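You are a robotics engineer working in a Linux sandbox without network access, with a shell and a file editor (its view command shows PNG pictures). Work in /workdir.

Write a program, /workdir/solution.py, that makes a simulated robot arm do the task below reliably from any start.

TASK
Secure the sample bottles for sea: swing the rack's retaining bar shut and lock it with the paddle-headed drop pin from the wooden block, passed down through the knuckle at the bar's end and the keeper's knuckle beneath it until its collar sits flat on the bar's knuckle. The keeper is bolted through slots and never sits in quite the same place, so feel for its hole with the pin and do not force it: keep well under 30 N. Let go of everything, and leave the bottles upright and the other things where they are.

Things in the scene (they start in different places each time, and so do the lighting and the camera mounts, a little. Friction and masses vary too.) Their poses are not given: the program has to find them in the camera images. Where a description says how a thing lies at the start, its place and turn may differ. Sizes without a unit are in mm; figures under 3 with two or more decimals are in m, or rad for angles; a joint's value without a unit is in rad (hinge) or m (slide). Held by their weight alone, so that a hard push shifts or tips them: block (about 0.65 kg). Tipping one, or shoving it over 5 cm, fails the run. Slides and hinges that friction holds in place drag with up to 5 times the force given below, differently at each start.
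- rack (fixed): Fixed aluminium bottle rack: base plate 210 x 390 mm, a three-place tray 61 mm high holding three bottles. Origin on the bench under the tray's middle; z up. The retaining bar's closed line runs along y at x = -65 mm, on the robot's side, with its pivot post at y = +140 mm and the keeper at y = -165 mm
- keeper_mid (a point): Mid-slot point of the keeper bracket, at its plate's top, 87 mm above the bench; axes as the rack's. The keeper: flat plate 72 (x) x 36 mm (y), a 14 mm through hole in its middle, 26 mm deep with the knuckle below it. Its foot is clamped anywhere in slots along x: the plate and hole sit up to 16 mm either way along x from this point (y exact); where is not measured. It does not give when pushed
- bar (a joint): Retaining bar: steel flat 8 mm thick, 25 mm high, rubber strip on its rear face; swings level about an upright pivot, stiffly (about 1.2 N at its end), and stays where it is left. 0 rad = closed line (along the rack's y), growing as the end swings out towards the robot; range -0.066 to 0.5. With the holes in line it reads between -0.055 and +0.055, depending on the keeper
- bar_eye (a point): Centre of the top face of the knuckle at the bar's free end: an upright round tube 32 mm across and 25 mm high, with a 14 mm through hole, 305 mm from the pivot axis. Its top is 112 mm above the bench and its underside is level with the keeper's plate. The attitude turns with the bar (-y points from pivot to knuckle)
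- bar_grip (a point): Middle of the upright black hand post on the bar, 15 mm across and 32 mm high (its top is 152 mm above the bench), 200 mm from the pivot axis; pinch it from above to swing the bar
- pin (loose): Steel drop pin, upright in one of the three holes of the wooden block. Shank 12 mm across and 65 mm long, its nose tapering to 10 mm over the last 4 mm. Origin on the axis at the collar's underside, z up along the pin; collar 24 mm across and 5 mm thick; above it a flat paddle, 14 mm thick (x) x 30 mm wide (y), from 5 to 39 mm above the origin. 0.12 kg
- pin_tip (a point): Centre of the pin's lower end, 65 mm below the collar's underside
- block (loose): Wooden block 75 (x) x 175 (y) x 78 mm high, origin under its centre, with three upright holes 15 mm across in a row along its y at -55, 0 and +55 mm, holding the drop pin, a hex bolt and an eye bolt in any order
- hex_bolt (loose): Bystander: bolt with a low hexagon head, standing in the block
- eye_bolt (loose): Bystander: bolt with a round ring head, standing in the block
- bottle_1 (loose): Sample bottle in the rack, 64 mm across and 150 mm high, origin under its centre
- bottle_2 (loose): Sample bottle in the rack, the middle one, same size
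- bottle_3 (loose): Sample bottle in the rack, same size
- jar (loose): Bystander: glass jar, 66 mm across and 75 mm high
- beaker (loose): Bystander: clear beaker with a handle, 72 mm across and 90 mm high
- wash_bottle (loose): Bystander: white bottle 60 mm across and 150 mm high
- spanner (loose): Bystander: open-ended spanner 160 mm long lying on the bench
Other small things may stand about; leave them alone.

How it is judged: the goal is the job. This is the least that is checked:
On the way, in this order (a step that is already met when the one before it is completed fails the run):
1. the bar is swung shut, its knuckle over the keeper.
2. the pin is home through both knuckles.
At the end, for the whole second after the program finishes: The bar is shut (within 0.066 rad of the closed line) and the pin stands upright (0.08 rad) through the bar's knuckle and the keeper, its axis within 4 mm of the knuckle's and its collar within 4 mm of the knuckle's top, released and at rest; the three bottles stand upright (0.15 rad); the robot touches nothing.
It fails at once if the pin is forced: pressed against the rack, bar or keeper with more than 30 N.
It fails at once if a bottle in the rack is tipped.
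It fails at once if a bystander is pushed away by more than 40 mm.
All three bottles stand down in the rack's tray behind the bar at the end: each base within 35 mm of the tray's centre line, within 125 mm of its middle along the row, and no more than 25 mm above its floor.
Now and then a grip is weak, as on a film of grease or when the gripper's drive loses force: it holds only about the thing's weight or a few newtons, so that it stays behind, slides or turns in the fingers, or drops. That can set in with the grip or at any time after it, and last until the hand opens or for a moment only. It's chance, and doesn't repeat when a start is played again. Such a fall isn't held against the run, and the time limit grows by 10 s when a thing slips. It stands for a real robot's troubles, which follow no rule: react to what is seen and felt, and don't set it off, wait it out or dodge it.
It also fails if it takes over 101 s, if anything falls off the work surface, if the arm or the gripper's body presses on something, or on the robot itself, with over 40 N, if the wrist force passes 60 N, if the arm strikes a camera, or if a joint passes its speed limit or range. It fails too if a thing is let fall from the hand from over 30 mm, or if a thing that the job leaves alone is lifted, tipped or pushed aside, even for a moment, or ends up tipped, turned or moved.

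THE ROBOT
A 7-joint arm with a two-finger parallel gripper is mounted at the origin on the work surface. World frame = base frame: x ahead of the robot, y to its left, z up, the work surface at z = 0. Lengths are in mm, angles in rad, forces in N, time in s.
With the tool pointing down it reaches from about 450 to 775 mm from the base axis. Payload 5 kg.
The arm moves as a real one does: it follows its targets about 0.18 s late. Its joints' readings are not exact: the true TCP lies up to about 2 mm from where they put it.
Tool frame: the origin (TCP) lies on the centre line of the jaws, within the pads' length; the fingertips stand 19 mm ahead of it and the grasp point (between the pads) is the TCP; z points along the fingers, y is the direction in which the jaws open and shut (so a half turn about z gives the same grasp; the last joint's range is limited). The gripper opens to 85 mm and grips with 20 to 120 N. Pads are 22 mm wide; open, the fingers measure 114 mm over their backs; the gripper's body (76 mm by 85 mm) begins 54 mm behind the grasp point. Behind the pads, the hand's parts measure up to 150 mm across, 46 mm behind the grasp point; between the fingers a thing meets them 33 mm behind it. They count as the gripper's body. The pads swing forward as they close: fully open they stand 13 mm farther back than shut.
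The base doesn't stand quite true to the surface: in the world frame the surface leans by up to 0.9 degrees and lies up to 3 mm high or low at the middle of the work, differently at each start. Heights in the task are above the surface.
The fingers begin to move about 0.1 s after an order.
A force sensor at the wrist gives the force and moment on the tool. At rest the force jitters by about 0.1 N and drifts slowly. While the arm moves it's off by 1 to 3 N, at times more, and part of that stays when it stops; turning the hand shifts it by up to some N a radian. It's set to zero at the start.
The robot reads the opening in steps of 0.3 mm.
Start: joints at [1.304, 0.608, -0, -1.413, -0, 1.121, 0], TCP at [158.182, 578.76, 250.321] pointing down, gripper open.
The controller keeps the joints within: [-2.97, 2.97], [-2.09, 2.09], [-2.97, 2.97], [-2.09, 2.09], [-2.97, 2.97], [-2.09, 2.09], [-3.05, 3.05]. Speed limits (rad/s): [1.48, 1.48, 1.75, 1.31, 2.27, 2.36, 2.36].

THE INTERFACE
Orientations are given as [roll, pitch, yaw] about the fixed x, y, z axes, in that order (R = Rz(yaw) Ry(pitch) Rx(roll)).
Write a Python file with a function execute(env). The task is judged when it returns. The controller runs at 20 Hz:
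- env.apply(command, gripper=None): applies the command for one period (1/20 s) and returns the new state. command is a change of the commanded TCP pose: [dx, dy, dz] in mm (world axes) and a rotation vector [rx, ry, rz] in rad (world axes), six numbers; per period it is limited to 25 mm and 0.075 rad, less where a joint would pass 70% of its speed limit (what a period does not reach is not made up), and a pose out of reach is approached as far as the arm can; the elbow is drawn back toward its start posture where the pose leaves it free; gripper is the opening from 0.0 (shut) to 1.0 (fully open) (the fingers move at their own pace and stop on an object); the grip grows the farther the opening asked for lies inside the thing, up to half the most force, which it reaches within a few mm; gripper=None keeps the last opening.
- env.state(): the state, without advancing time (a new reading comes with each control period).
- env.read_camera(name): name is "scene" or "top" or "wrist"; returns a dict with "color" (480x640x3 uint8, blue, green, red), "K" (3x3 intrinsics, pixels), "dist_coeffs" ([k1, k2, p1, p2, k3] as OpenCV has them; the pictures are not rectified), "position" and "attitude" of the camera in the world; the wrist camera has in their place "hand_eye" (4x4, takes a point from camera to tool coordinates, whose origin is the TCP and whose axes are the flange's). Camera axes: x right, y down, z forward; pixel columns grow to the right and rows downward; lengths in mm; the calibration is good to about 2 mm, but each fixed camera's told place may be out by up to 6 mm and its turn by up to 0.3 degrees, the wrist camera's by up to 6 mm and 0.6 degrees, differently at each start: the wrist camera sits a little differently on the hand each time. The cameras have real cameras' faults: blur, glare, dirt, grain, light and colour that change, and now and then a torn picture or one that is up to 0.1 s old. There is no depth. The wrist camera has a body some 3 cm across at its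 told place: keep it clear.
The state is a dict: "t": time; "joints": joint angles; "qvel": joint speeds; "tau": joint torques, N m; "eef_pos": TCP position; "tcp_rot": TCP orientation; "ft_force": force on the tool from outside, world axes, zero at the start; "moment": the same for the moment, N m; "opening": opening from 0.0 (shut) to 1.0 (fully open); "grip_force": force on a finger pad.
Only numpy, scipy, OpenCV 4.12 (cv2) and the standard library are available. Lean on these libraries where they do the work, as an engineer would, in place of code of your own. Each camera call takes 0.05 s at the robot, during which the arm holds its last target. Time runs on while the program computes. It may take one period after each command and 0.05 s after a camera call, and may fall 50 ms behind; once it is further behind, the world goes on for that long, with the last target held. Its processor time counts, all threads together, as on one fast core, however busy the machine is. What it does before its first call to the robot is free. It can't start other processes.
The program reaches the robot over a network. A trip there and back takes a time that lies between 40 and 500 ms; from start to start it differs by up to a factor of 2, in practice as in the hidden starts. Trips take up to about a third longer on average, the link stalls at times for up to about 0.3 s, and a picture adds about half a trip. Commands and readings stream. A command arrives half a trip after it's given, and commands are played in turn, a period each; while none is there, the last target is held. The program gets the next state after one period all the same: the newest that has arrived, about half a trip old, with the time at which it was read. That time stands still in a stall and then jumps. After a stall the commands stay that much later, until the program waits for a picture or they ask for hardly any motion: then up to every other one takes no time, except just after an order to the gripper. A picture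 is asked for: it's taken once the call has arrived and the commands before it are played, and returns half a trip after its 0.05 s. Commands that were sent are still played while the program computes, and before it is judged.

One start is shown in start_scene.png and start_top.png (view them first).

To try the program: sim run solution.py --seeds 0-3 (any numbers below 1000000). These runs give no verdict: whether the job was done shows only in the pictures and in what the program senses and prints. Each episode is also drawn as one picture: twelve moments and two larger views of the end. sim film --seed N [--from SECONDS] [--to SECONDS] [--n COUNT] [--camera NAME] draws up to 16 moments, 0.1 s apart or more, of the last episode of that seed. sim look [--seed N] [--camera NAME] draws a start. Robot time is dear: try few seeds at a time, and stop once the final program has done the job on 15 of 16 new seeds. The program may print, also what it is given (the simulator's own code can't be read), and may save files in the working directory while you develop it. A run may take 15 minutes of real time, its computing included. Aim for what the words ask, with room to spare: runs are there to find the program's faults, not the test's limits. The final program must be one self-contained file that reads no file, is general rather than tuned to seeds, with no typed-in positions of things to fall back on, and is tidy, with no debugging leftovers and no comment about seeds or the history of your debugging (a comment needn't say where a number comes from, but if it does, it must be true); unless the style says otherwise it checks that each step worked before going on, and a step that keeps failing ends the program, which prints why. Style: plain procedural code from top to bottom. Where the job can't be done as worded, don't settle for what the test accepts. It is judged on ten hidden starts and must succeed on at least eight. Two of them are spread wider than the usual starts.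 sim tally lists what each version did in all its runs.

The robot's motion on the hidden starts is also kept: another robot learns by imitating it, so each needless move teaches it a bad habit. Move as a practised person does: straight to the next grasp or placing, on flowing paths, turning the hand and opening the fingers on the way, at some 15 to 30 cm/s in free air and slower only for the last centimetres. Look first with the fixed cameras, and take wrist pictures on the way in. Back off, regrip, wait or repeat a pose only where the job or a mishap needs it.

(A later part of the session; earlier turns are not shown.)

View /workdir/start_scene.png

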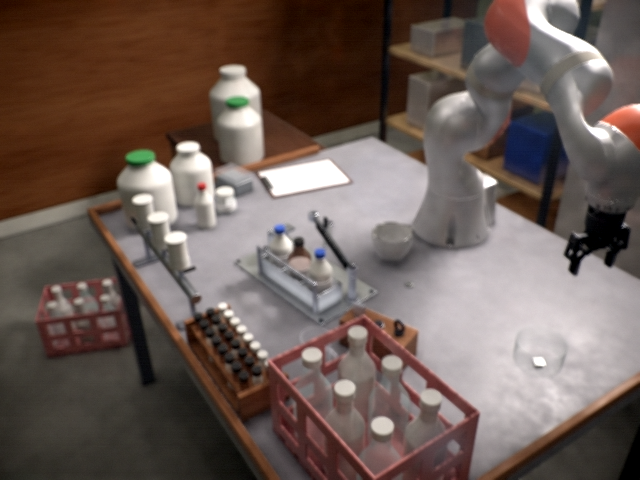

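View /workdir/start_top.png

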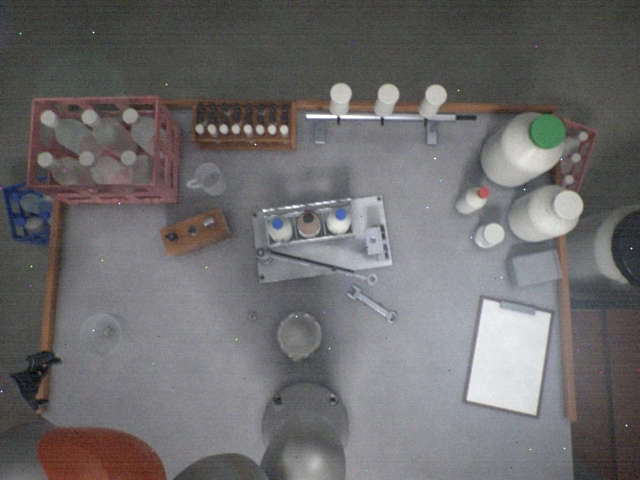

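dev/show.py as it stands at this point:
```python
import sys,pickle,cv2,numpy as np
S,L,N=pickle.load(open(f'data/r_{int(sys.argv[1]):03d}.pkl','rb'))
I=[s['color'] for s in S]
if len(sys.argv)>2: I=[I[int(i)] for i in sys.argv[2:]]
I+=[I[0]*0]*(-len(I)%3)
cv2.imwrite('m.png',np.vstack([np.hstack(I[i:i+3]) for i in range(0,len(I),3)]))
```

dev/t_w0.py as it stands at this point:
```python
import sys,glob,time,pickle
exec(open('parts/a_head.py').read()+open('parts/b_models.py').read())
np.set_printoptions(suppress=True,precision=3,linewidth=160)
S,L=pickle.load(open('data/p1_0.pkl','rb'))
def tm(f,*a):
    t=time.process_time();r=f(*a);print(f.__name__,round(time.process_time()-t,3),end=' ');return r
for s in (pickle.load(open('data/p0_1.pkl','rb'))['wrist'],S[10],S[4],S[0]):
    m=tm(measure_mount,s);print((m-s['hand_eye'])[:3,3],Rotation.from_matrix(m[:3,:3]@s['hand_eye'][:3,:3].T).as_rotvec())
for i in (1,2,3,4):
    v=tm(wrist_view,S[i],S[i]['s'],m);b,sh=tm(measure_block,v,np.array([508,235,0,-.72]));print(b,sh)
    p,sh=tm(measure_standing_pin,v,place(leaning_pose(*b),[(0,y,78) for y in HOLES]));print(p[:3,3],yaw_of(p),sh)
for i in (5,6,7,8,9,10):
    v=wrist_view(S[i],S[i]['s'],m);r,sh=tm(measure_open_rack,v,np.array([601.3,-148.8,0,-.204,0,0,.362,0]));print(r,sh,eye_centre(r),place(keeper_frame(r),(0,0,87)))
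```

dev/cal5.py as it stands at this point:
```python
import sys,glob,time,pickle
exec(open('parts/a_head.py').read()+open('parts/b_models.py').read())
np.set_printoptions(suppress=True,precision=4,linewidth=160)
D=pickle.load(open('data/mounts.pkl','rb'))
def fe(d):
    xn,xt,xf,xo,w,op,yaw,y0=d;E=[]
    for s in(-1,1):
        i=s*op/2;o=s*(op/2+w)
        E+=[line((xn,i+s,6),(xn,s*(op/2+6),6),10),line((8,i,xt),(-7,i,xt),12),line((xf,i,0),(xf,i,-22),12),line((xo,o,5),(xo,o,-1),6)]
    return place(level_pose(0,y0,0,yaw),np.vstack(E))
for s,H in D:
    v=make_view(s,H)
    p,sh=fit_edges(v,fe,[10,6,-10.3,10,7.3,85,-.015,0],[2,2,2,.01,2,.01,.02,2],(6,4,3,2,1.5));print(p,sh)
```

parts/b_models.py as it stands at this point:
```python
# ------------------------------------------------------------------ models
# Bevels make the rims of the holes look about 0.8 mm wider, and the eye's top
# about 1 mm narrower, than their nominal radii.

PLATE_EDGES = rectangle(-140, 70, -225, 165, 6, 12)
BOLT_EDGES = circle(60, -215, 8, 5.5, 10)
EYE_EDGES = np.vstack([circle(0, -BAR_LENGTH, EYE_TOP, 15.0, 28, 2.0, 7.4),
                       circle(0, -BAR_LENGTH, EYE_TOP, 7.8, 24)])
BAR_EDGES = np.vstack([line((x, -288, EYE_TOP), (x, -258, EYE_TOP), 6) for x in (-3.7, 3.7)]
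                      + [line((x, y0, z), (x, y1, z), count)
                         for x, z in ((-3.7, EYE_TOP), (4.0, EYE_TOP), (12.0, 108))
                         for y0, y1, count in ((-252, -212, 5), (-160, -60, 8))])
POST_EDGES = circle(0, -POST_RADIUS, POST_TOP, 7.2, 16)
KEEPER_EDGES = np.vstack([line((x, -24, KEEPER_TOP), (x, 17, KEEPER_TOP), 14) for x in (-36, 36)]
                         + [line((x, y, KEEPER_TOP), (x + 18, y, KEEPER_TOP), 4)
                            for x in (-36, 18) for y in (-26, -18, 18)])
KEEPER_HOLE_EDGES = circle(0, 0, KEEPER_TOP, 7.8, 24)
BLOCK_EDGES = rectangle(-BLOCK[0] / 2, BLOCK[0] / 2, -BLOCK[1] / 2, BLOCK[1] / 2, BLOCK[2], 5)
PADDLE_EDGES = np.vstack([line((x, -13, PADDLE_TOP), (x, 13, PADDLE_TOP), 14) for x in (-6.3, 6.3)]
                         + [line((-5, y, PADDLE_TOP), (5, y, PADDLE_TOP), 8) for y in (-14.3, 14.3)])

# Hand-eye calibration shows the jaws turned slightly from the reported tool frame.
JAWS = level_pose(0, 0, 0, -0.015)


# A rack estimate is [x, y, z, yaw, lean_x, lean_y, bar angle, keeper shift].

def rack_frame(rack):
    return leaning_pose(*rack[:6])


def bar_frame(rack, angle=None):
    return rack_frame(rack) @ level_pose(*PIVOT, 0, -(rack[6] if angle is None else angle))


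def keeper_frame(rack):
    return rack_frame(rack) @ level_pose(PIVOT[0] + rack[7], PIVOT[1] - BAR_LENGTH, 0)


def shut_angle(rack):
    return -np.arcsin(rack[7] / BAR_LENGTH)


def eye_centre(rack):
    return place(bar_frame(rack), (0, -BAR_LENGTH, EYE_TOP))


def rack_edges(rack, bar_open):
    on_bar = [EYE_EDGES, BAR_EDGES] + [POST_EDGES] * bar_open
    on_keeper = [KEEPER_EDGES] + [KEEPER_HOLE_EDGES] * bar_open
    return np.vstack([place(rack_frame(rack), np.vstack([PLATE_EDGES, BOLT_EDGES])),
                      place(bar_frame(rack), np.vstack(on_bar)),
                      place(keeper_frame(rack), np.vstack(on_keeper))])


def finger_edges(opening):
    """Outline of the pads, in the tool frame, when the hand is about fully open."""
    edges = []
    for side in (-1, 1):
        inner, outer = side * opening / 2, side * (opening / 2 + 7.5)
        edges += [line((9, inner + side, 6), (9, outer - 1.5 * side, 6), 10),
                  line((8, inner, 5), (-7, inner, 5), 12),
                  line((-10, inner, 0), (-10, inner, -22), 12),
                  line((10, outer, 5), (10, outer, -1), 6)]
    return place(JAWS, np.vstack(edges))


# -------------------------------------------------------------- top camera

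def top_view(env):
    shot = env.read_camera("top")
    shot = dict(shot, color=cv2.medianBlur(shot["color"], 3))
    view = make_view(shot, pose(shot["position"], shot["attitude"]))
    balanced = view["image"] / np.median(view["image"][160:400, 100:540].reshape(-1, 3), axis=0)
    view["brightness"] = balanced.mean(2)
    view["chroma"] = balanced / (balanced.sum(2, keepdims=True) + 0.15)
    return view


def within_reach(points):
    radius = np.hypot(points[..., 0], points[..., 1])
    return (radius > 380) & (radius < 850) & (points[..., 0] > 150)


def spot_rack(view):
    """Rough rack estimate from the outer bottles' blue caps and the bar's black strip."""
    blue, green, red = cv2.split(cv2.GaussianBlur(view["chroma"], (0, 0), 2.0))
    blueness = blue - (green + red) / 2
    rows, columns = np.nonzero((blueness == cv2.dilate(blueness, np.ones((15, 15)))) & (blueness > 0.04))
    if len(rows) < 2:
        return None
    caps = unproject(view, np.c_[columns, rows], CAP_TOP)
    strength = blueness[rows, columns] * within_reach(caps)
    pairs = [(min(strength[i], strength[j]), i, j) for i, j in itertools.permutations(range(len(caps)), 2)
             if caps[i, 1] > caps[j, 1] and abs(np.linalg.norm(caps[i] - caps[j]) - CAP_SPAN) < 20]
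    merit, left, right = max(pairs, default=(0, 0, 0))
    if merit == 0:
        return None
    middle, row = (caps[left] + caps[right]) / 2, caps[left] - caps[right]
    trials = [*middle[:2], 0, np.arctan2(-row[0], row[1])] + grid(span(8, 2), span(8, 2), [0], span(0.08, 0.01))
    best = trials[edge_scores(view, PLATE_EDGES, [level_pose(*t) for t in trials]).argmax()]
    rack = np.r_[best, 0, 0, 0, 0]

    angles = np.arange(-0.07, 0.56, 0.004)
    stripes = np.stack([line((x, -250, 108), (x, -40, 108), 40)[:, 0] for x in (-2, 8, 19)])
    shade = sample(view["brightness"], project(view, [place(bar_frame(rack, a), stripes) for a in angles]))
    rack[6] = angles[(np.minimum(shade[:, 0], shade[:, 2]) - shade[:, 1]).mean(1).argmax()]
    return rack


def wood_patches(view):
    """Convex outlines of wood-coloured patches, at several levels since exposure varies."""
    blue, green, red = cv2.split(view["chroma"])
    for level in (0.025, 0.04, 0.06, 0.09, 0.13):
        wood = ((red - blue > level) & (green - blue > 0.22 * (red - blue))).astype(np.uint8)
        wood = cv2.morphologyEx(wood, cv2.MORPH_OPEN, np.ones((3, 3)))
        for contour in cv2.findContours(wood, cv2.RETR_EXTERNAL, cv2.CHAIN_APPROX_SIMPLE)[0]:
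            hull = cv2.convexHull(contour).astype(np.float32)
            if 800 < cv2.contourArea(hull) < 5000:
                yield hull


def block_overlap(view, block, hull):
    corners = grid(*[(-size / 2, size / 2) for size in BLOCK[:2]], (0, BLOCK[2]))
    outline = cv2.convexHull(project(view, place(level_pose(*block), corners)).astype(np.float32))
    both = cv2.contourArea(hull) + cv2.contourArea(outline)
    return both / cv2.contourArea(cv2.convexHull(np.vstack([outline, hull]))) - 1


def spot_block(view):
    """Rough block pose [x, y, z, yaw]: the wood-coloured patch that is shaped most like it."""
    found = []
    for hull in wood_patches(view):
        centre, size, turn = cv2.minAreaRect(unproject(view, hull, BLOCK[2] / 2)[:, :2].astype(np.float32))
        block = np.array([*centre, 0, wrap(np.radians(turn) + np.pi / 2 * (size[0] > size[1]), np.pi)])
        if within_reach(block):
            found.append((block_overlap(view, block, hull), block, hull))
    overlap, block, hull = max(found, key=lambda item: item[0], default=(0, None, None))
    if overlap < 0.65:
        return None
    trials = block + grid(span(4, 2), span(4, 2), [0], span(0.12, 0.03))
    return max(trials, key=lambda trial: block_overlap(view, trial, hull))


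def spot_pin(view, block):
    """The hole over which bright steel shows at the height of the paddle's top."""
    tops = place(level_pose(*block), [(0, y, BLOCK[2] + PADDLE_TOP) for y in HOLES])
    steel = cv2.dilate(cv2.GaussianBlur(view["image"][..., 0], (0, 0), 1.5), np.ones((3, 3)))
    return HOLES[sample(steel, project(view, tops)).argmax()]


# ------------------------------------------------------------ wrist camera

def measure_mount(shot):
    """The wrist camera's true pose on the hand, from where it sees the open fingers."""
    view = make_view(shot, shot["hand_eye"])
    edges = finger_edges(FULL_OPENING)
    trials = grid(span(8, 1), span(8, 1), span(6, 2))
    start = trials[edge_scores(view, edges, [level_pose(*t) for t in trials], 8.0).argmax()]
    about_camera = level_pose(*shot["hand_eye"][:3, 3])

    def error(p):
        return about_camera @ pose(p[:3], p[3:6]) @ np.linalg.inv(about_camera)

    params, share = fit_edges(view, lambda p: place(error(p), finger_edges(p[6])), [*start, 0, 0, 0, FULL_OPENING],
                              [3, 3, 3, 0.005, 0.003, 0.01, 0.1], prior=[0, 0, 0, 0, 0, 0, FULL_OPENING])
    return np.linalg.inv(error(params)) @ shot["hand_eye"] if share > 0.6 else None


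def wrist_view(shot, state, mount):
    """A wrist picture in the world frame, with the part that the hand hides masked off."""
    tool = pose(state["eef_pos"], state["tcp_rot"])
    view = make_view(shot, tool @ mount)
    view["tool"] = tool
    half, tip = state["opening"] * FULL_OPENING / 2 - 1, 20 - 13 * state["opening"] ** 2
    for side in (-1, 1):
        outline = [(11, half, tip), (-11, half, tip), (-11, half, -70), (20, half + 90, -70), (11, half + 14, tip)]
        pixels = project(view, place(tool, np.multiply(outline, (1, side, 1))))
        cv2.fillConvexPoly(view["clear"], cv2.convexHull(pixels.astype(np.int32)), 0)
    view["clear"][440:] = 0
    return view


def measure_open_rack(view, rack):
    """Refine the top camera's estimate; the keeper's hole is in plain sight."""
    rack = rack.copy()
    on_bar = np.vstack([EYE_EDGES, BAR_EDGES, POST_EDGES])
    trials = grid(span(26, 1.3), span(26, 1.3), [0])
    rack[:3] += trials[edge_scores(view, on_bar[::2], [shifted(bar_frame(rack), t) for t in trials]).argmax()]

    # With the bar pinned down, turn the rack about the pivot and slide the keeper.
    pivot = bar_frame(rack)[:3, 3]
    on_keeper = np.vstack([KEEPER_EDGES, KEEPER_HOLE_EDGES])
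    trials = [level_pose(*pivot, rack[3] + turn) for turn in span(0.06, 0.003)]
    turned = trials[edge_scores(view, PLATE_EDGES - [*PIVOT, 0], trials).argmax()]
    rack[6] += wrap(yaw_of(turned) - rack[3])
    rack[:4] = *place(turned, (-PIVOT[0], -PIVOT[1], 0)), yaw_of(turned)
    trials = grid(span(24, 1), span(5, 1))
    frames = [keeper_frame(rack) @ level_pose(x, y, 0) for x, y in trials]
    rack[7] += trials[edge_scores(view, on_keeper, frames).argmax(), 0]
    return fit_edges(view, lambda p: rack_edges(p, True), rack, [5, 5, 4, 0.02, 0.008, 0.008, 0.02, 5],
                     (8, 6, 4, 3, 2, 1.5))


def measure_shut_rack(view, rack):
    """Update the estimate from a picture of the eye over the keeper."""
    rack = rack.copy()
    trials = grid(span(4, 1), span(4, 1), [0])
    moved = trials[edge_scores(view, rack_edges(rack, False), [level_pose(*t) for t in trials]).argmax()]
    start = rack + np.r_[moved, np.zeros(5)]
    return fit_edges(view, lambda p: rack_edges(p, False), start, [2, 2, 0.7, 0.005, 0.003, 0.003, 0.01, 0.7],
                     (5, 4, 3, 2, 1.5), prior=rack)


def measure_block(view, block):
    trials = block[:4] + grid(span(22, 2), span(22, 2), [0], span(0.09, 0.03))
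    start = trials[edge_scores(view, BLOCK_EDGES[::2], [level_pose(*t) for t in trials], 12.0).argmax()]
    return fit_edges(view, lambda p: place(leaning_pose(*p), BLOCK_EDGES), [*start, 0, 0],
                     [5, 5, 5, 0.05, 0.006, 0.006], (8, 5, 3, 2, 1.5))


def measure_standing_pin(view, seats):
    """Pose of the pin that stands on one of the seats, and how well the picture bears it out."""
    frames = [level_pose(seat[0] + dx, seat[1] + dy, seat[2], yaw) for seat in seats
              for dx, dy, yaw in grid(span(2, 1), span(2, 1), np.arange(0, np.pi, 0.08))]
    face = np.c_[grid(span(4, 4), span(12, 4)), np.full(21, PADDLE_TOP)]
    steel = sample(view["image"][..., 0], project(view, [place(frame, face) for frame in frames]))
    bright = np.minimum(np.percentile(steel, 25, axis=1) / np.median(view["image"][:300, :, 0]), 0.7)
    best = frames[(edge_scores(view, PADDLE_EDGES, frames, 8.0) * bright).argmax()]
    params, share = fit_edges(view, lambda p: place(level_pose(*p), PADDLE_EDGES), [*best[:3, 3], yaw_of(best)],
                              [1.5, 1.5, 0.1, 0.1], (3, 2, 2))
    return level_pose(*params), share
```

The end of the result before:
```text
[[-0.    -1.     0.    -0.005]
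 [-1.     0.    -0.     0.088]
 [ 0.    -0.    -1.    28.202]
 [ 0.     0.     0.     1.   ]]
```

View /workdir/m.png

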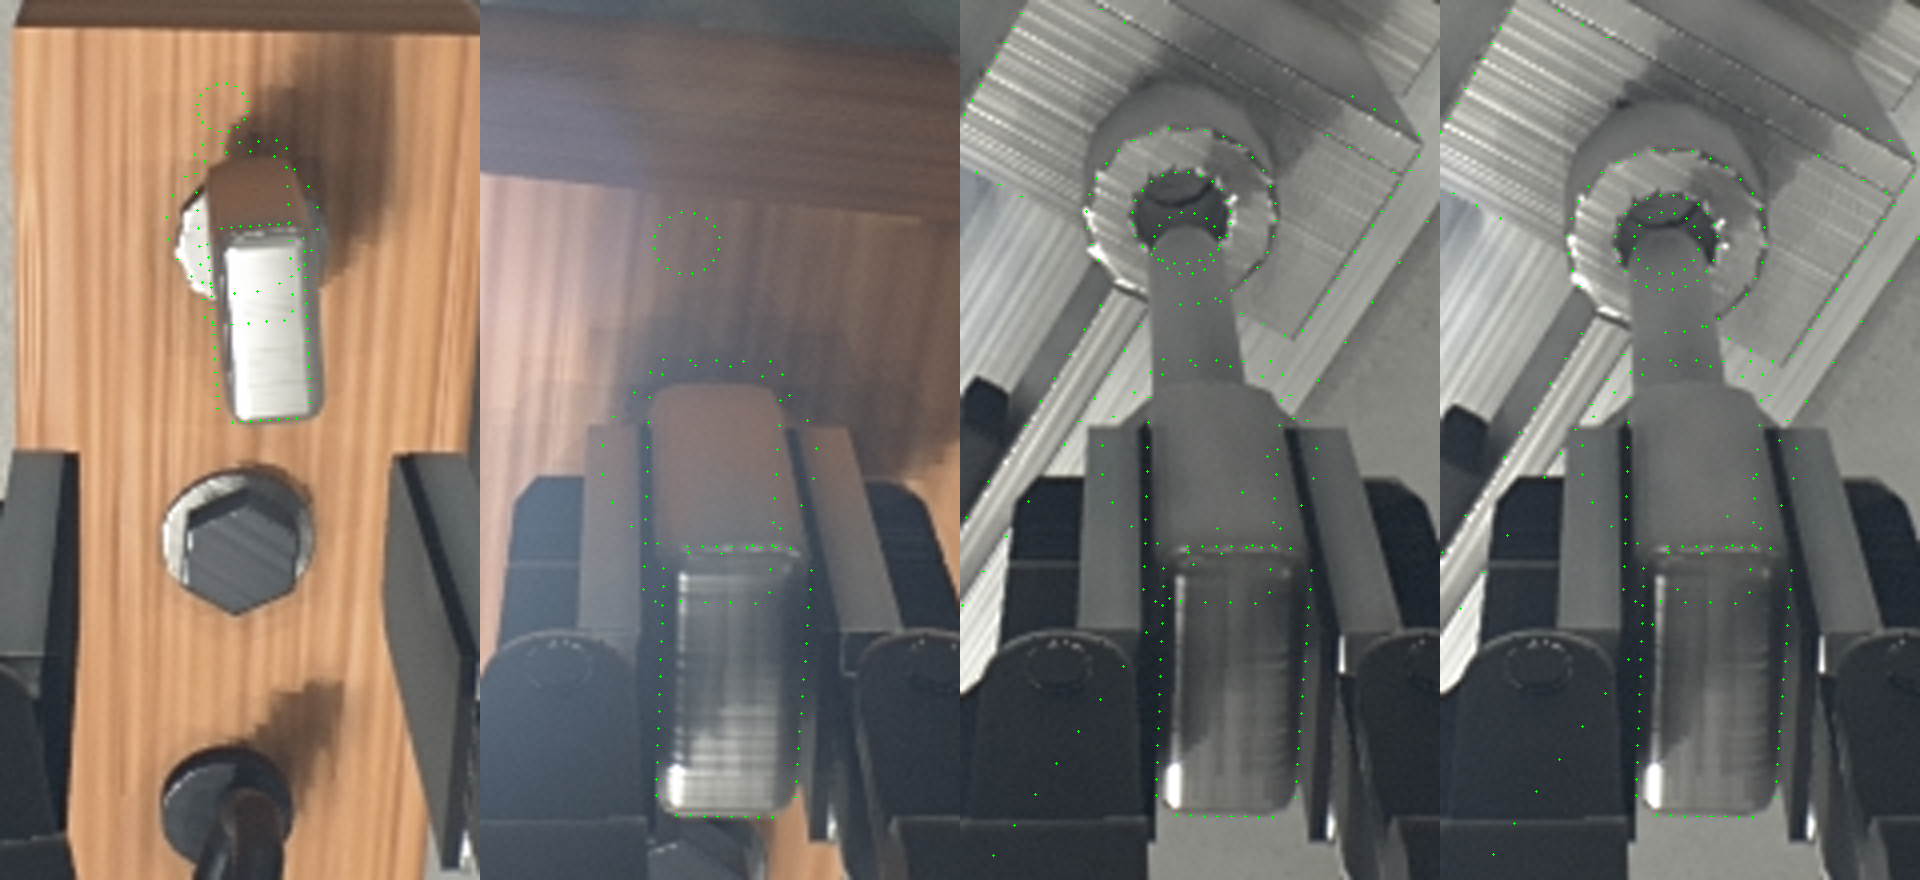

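```bash
cd /workdir; cat > dev/cal6.py <<'E'
import sys,glob,time,pickle
exec(open('parts/a_head.py').read()+open('parts/b_models.py').read())
np.set_printoptions(suppress=True,precision=3,linewidth=160)
D=pickle.load(open('data/mounts.pkl','rb'));rows=[]
for f,(s0,H),b,hole in zip(sorted(glob.glob('data/p2_*')),D,([414.0443,203.7421,-5.3704,-0.5668,-0.0022,0.0021],[323.1269,359.0949,4.7865,0.1556,0.0136,-0.0138]),(0,0)):
    S,_=pickle.load(open(f,'rb'));V=[wrist_view(s,s['s'],H) for s in S[1:]];B=leaning_pose(*b);r=[]
    for v,s in zip(V,S[1:]):
        seats=place(B,[(0,y,78) for y in HOLES]);p,sh=measure_standing_pin(v,seats);q=np.linalg.inv(B)@p;print(q[:3,3],yaw_of(q),sh,measure_block(v,np.array(b))[0]-b)
        if not r: F=B@level_pose(0,round(q[1,3]/55)*55,78,yaw_of(q))
        u=project(v,place(F,(0,0,20))).astype(int);x,y=u-[30,30];im=cv2.resize(s['color'][y:y+60,x:x+60],None,fx=8,fy=8,interpolation=cv2.INTER_CUBIC)
        for u in project(v,place(F,np.vstack([rectangle(-7,7,-15,15,39,2),circle(0,0,5,12,24)])[:,0])): cv2.circle(im,tuple(np.round((u-[x,y]+.5)*8-.5).astype(int)),2,(0,255,0),-1)
        r.append(im)
    rows+=[np.hstack(r[:4]),np.hstack(r[4:])]
cv2.imwrite('m.png',np.vstack(rows))
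E
python3 dev/cal6.py
```

View /workdir/m.png

```text
[-1.833  0.293 77.99 ] -3.088551441979772 0.5 [-1.306 -0.53  -1.215 -0.006 -0.     0.027]
[-0.933 -0.005 77.991] 3.122134386185086 0.36363636363636365 [ 0.473  0.067  0.019 -0.004  0.    -0.008]
[ 0.834 -1.093 77.992] -3.0860243403239553 0.5 [-0.163 -0.282 -0.261 -0.001  0.    -0.001]
[ 1.074  0.671 77.997] -3.0941345726907783 0.5454545454545454 [ 0.078  0.115 -0.022  0.001  0.001 -0.002]
[-1.906  1.255 78.001] -3.110540064943655 0.5681818181818182 [ 0.136  0.287 -0.001  0.002  0.    -0.003]
[ 0.914 -0.933 77.996] -3.093357305344697 0.5227272727272727 [-0.069 -0.179  0.013  0.001 -0.002  0.001]
[-1.355  0.267 77.995] -3.1180261590400553 0.5 [ 0.476 -0.01  -0.061 -0.002  0.001 -0.008]
[-1.077 -1.209 77.993] -3.1174089820501996 0.5 [ 0.417  0.197 -0.297 -0.002  0.004 -0.007]
[ -0.172 -54.97   78.003] 0.08187112113434113 0.7954545454545454 [-1.295 -0.698  0.845  0.003 -0.044  0.015]
[ -0.133 -55.455  78.005] -0.004026219619348316 0.6818181818181818 [-0.301 -0.059  0.137  0.002 -0.003  0.005]
[ -0.016 -54.472  77.992] 0.03737176049647085 0.5681818181818182 [-0.767 -0.437 -0.522 -0.001 -0.007  0.007]
[  0.024 -55.745  77.999] -0.0031795500748615316 0.7727272727272727 [-0.973 -0.665 -0.266  0.    -0.007  0.014]
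[ -0.121 -55.696  78.009] -0.027615721410332257 0.65625 [-0.519 -0.074 -0.152 -0.001 -0.003  0.005]
[ -0.327 -54.382  77.99 ] 0.02164341601978968 0.4318181818181818 [-1.06  -1.08  -0.76   0.003 -0.013  0.014]
[ -0.098 -55.537  78.001] 0.005986277350166672 0.5681818181818182 [-0.294 -0.248 -0.107  0.001 -0.003  0.002]
[  0.273 -55.556  77.994] 0.015862314633898488 0.4772727272727273 [-0.959  1.035 -0.785 -0.004  0.02   0.014]
```

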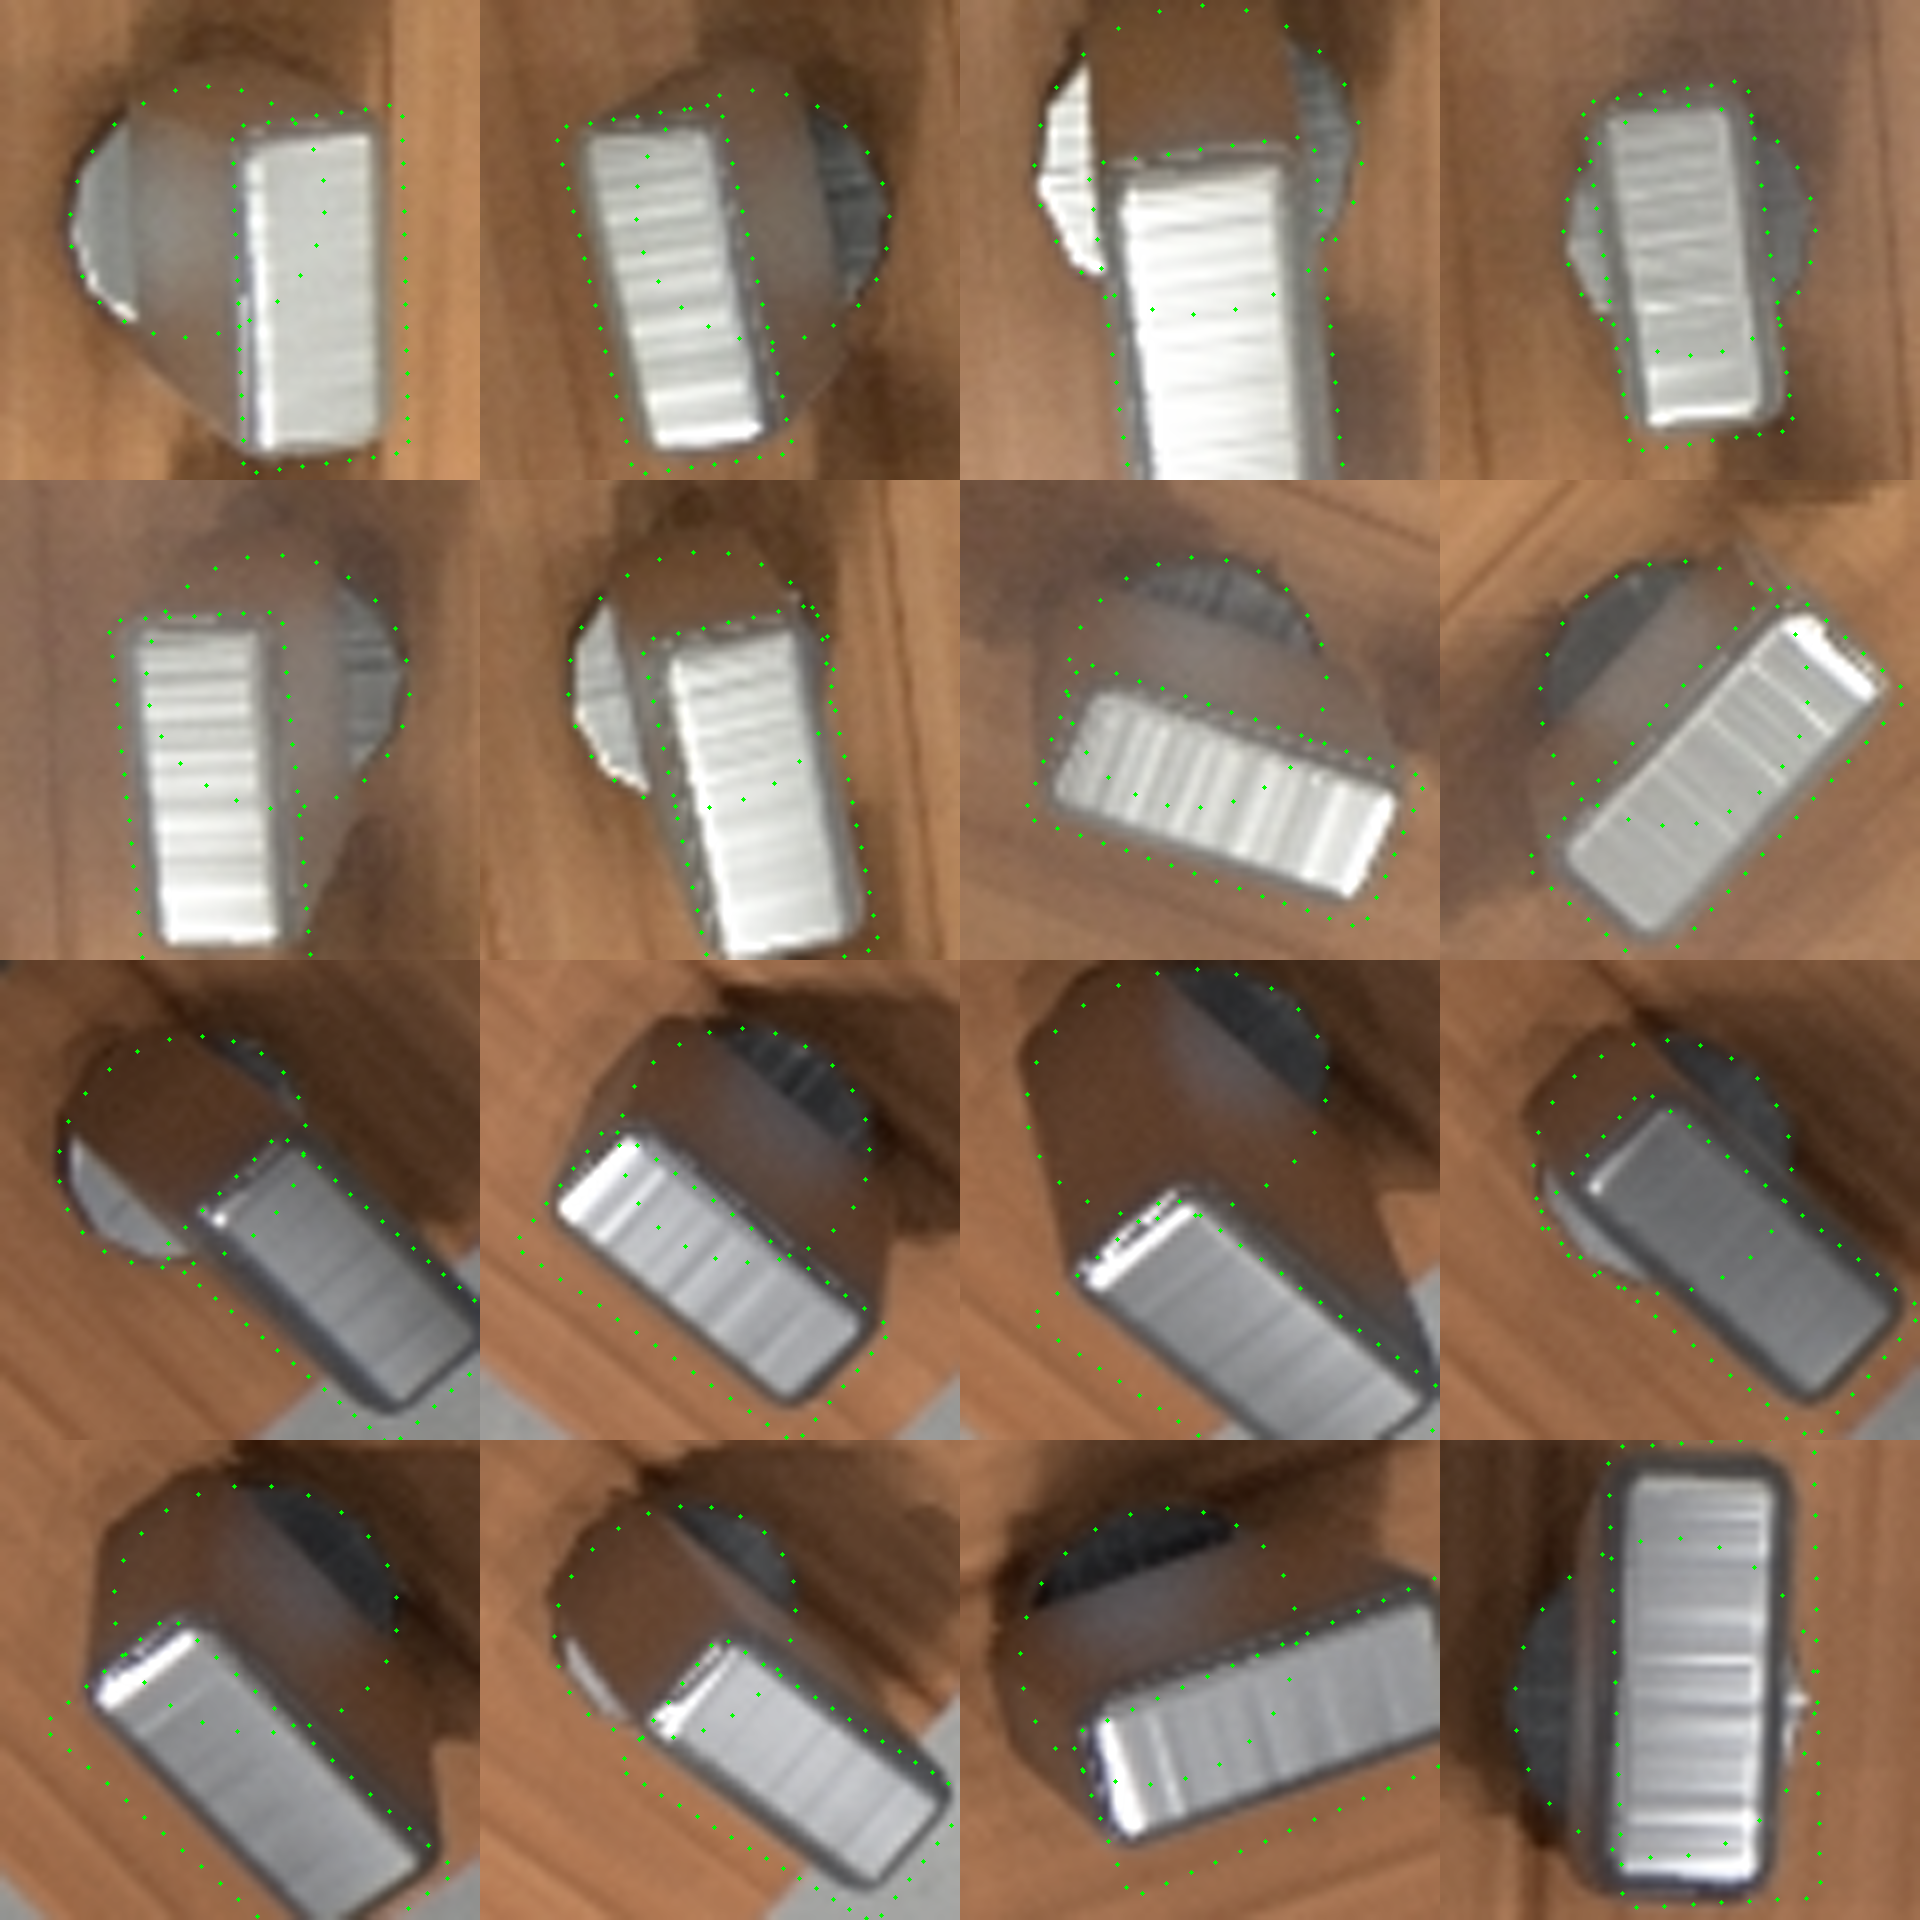

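```bash
cd /workdir; python3 - <<'E'
s=open('parts/b_models.py').read()
a=s.index('PADDLE_EDGES =');b=s.index('# Hand-eye calibration shows')
s=s[:a]+'''PADDLE_EDGES = rectangle(-5.2, 5.2, -13.2, 13.2, PADDLE_TOP, 1.6)

'''+s[b:]
a=s.index('def measure_standing_pin')
s=s[:a]+'''def measure_standing_pin(view, seats):
    """Pose of the pin that stands on one of the seats, and how well the picture bears it out."""
    trials = [(seat, p) for seat in seats for p in grid(span(1.5, 1.5), span(1.5, 1.5), [0], np.arange(0, np.pi, 0.07))]
    frames = [seat @ level_pose(*p) for seat, p in trials]
    face = np.c_[grid(span(3.5, 3.5), span(12, 4)), np.full(21, PADDLE_TOP)]
    steel = sample(view["image"][..., 0], project(view, [place(frame, face) for frame in frames]))
    bright = np.minimum(np.percentile(steel, 25, axis=1) / np.median(view["image"][:300, :, 0]), 0.6)
    seat, start = trials[(edge_scores(view, PADDLE_EDGES, frames, 8.0) * bright).argmax()]
    params, share = fit_edges(view, lambda p: place(seat @ level_pose(*p), PADDLE_EDGES), start,
                              [0.7, 0.7, 0.05, 0.1], (2, 2, 1.5), prior=[0, 0, 0, start[3]])
    return seat @ level_pose(*params), share


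def held_pin_edges():
    """Outline of the pin as the wrist camera sees it, looking down its +y side."""
    shank = [line((x, 0, -60), (x, 0, -26), 12) for x in (-6, 6)]
    nose = circle(0, 0, -PIN_LENGTH, 5, 16, 0.5, np.pi - 0.5)
    shoulder = line((-4, 14.8, 6.2), (4, 14.8, 6.2), 10)
    crown = line((-4, -14.5, 38.3), (4, -14.5, 38.3), 10)
    return np.vstack([*shank, nose, shoulder, crown])


def measure_held_pin(view, grasp):
    """The pin's pose in the tool frame, given where it was when last seen."""
    view = dict(view, clear=np.ones_like(view["clear"]))
    edges = held_pin_edges()
    pads = level_pose(0, 0, PADDLE_TOP - 8)

    def in_hand(p):
        return grasp @ pads @ pose(p[:3], (p[3], p[4], 0)) @ np.linalg.inv(pads)

    params, share = fit_edges(view, lambda p: place(view["tool"] @ in_hand(p), edges), np.zeros(5),
                              [1, 1, 1, 0.01, 0.01], (4, 3, 2, 1.5))
    print(params)
    return in_hand(params), share


'''
open('parts/b_models.py','w').write(s)
E
cat > dev/trial.py <<'E'
def execute(env):
    st=env.state();arm={'env':env,'state':st,'target':pose(st['eef_pos'],st['tcp_rot'])}
    top=top_view(env);rack=spot_rack(top);block=spot_block(top);hole=spot_pin(top,block)
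    arm['mount']=measure_mount(env.read_camera('wrist'))
    def grip(rack,a=None):
        b=bar_frame(rack,a);return hand_pose(place(b,(0,-POST_RADIUS-2,143)),yaw_of(b)-np.pi/2)
    v=raised(grip(rack),62)
    move(arm,overhead(arm['target'],v,260)[1:-1]+[raised(v,25),v],opening=38)
    rack,sh=measure_open_rack(look(arm),rack)
    g=grip(rack);move(arm,[raised(g,35),g],braking=300);hold(arm,.1);pinch(arm)
    move(arm,[grip(rack,a) for a in np.linspace(rack[6],shut_angle(rack),9)[1:]],120,braking=250)
    rack[6]=shut_angle(rack);rack,sh=measure_shut_rack(look(arm),rack);print('miss',(rack[6]-shut_angle(rack))*305)
    hold(arm,.35,32)
    B=level_pose(*block);v=hand_pose(place(B,(0,hole,185)),block[3]-np.pi/2)
    o=overhead(arm['target'],v,215)
    move(arm,[raised(arm['target'],35)]+o[:-1]+[v],opening=32)
    view=look(arm);block,sh=measure_block(view,block);pin,sh=measure_standing_pin(view,[leaning_pose(*block)@level_pose(0,y,78) for y in HOLES])
    y=yaw_of(arm['target'])
    if np.cos(yaw_of(pin)+np.pi/2-y)<0: pin=pin@level_pose(0,0,0,np.pi)
    G=hand_pose((0,0,28),np.pi/2);g=pin@G;grasp=np.linalg.inv(G)
    move(arm,[raised(g,45),g],braking=300);hold(arm,.1);pinch(arm)
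    def at(rack,grasp,h):
        f=rack_frame(rack)@level_pose(0,0,0,yaw_of(pin)-rack[3]);f[:3,3]=eye_centre(rack)
        return f@level_pose(0,0,h+65)@np.linalg.inv(grasp)
    v=at(rack,grasp,12)
    move(arm,[raised(g,100)]+overhead(g,v,280)+[v],braking=300)
    view=look(arm);rack,sh=measure_shut_rack(view,rack);grasp,sh=measure_held_pin(view,grasp)
    move(arm,[at(rack,grasp,3)]);look(arm)
    f=pushed(arm,6)
    for i in range(400):
        step(arm,arm['target']@grasp@level_pose(0,0,-(.15 if i<50 or i>140 else .5))@np.linalg.inv(grasp))
        if f(): break
    hold(arm,.6);print('tip depth at stop',np.linalg.inv(at(rack,grasp,0)@grasp)@tool_pose(arm)@grasp[:,3],arm['state']['ft_force'])
    move(arm,[raised(arm['target'],2)])
    for o in (10,11,11.5,12,12.5,13):
        hold(arm,.5,o);print(o,arm['state']['grip_force'],jaw_gap(arm))
    for i in range(40):
        step(arm,raised(arm['target'],-.1))
        if arm['state']['ft_force'][2]>18: break
    hold(arm,.4)
    for o in (13.3,13.6,14,14.4):
        hold(arm,.5,o);print(o,arm['state']['grip_force'],jaw_gap(arm),arm['state']['ft_force'])
    hold(arm,.4,32);move(arm,[raised(arm['target'],70)]);look(arm)
E
cat parts/a_head.py parts/b_models.py parts/c_motion.py dev/trial.py dev/rec.py > dev/t1.py; sim run dev/t1.py --seeds 11; python3 dev/show.py 1
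```

View /workdir/m.png

```text
seed 11: ran (40.93 s, 0.48 s of it while the program computed)
  peaks (forces smoothed over 0.04 s; joint_speed as a share of its limit): {'wrist_N': 39.8, 'joint_speed': 0.35}
  printed:
      0.4 measure_mount [  87.89   -11.919 -125.082   -0.327   -0.004    1.555]
      5.6 measure_open_rack [646.2   -59.732   0.501  -0.238  -0.001  -0.021   0.315   1.957] 0.393
      6.8 pinch 13.119262295081965
      8.8 measure_shut_rack [642.019 -52.118  -0.543  -0.198   0.004  -0.021  -0.013   1.487] 0.637
    miss -2.610003597421163
     11.9 measure_block [413.135 204.201  -5.802  -0.563   0.001  -0.   ] 0.961
     12.1 measure_standing_pin [413.291 204.205  72.197   0.001   0.     -0.52 ] 0.812
     13.1 pinch 13.119262295081965
     17.4 measure_shut_rack [640.795 -50.588  -4.147  -0.191  -0.001  -0.018  -0.014   1.902] 0.733
    [ 0.009 -0.614 -1.79   0.003 -0.005]
     17.4 measure_held_pin [-0.52   0.173 29.79  -3.139  0.005  1.571] 0.75
    tip depth at stop [  0.253   0.15  -64.259   1.   ] [-8.508  2.108 21.284]
    10 58.37196171283722 13.119262295081965
    11 58.377572894096375 13.119262295081965
    11.5 58.37584912776947 13.119262295081965
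    12 58.37793946266174 13.119262295081965
    12.5 58.37888181209564 13.119262295081965
    13 48.69831919670105 13.119262295081965
    13.3 37.09694445133209 13.387002341920374 [-9.736  3.215 29.02 ]
    13.6 21.748732030391693 13.65474238875878 [-7.751  2.756 25.327]
    14 8.356912359595299 13.922482435597187 [-3.372  2.123 15.619]
    14.4 0.1486105473304633 14.457962529274003 [0.487 0.563 0.723]
    rec 1
seed 11 drawn, picture: /workdir/pics/film_7_11.png
1 run
```

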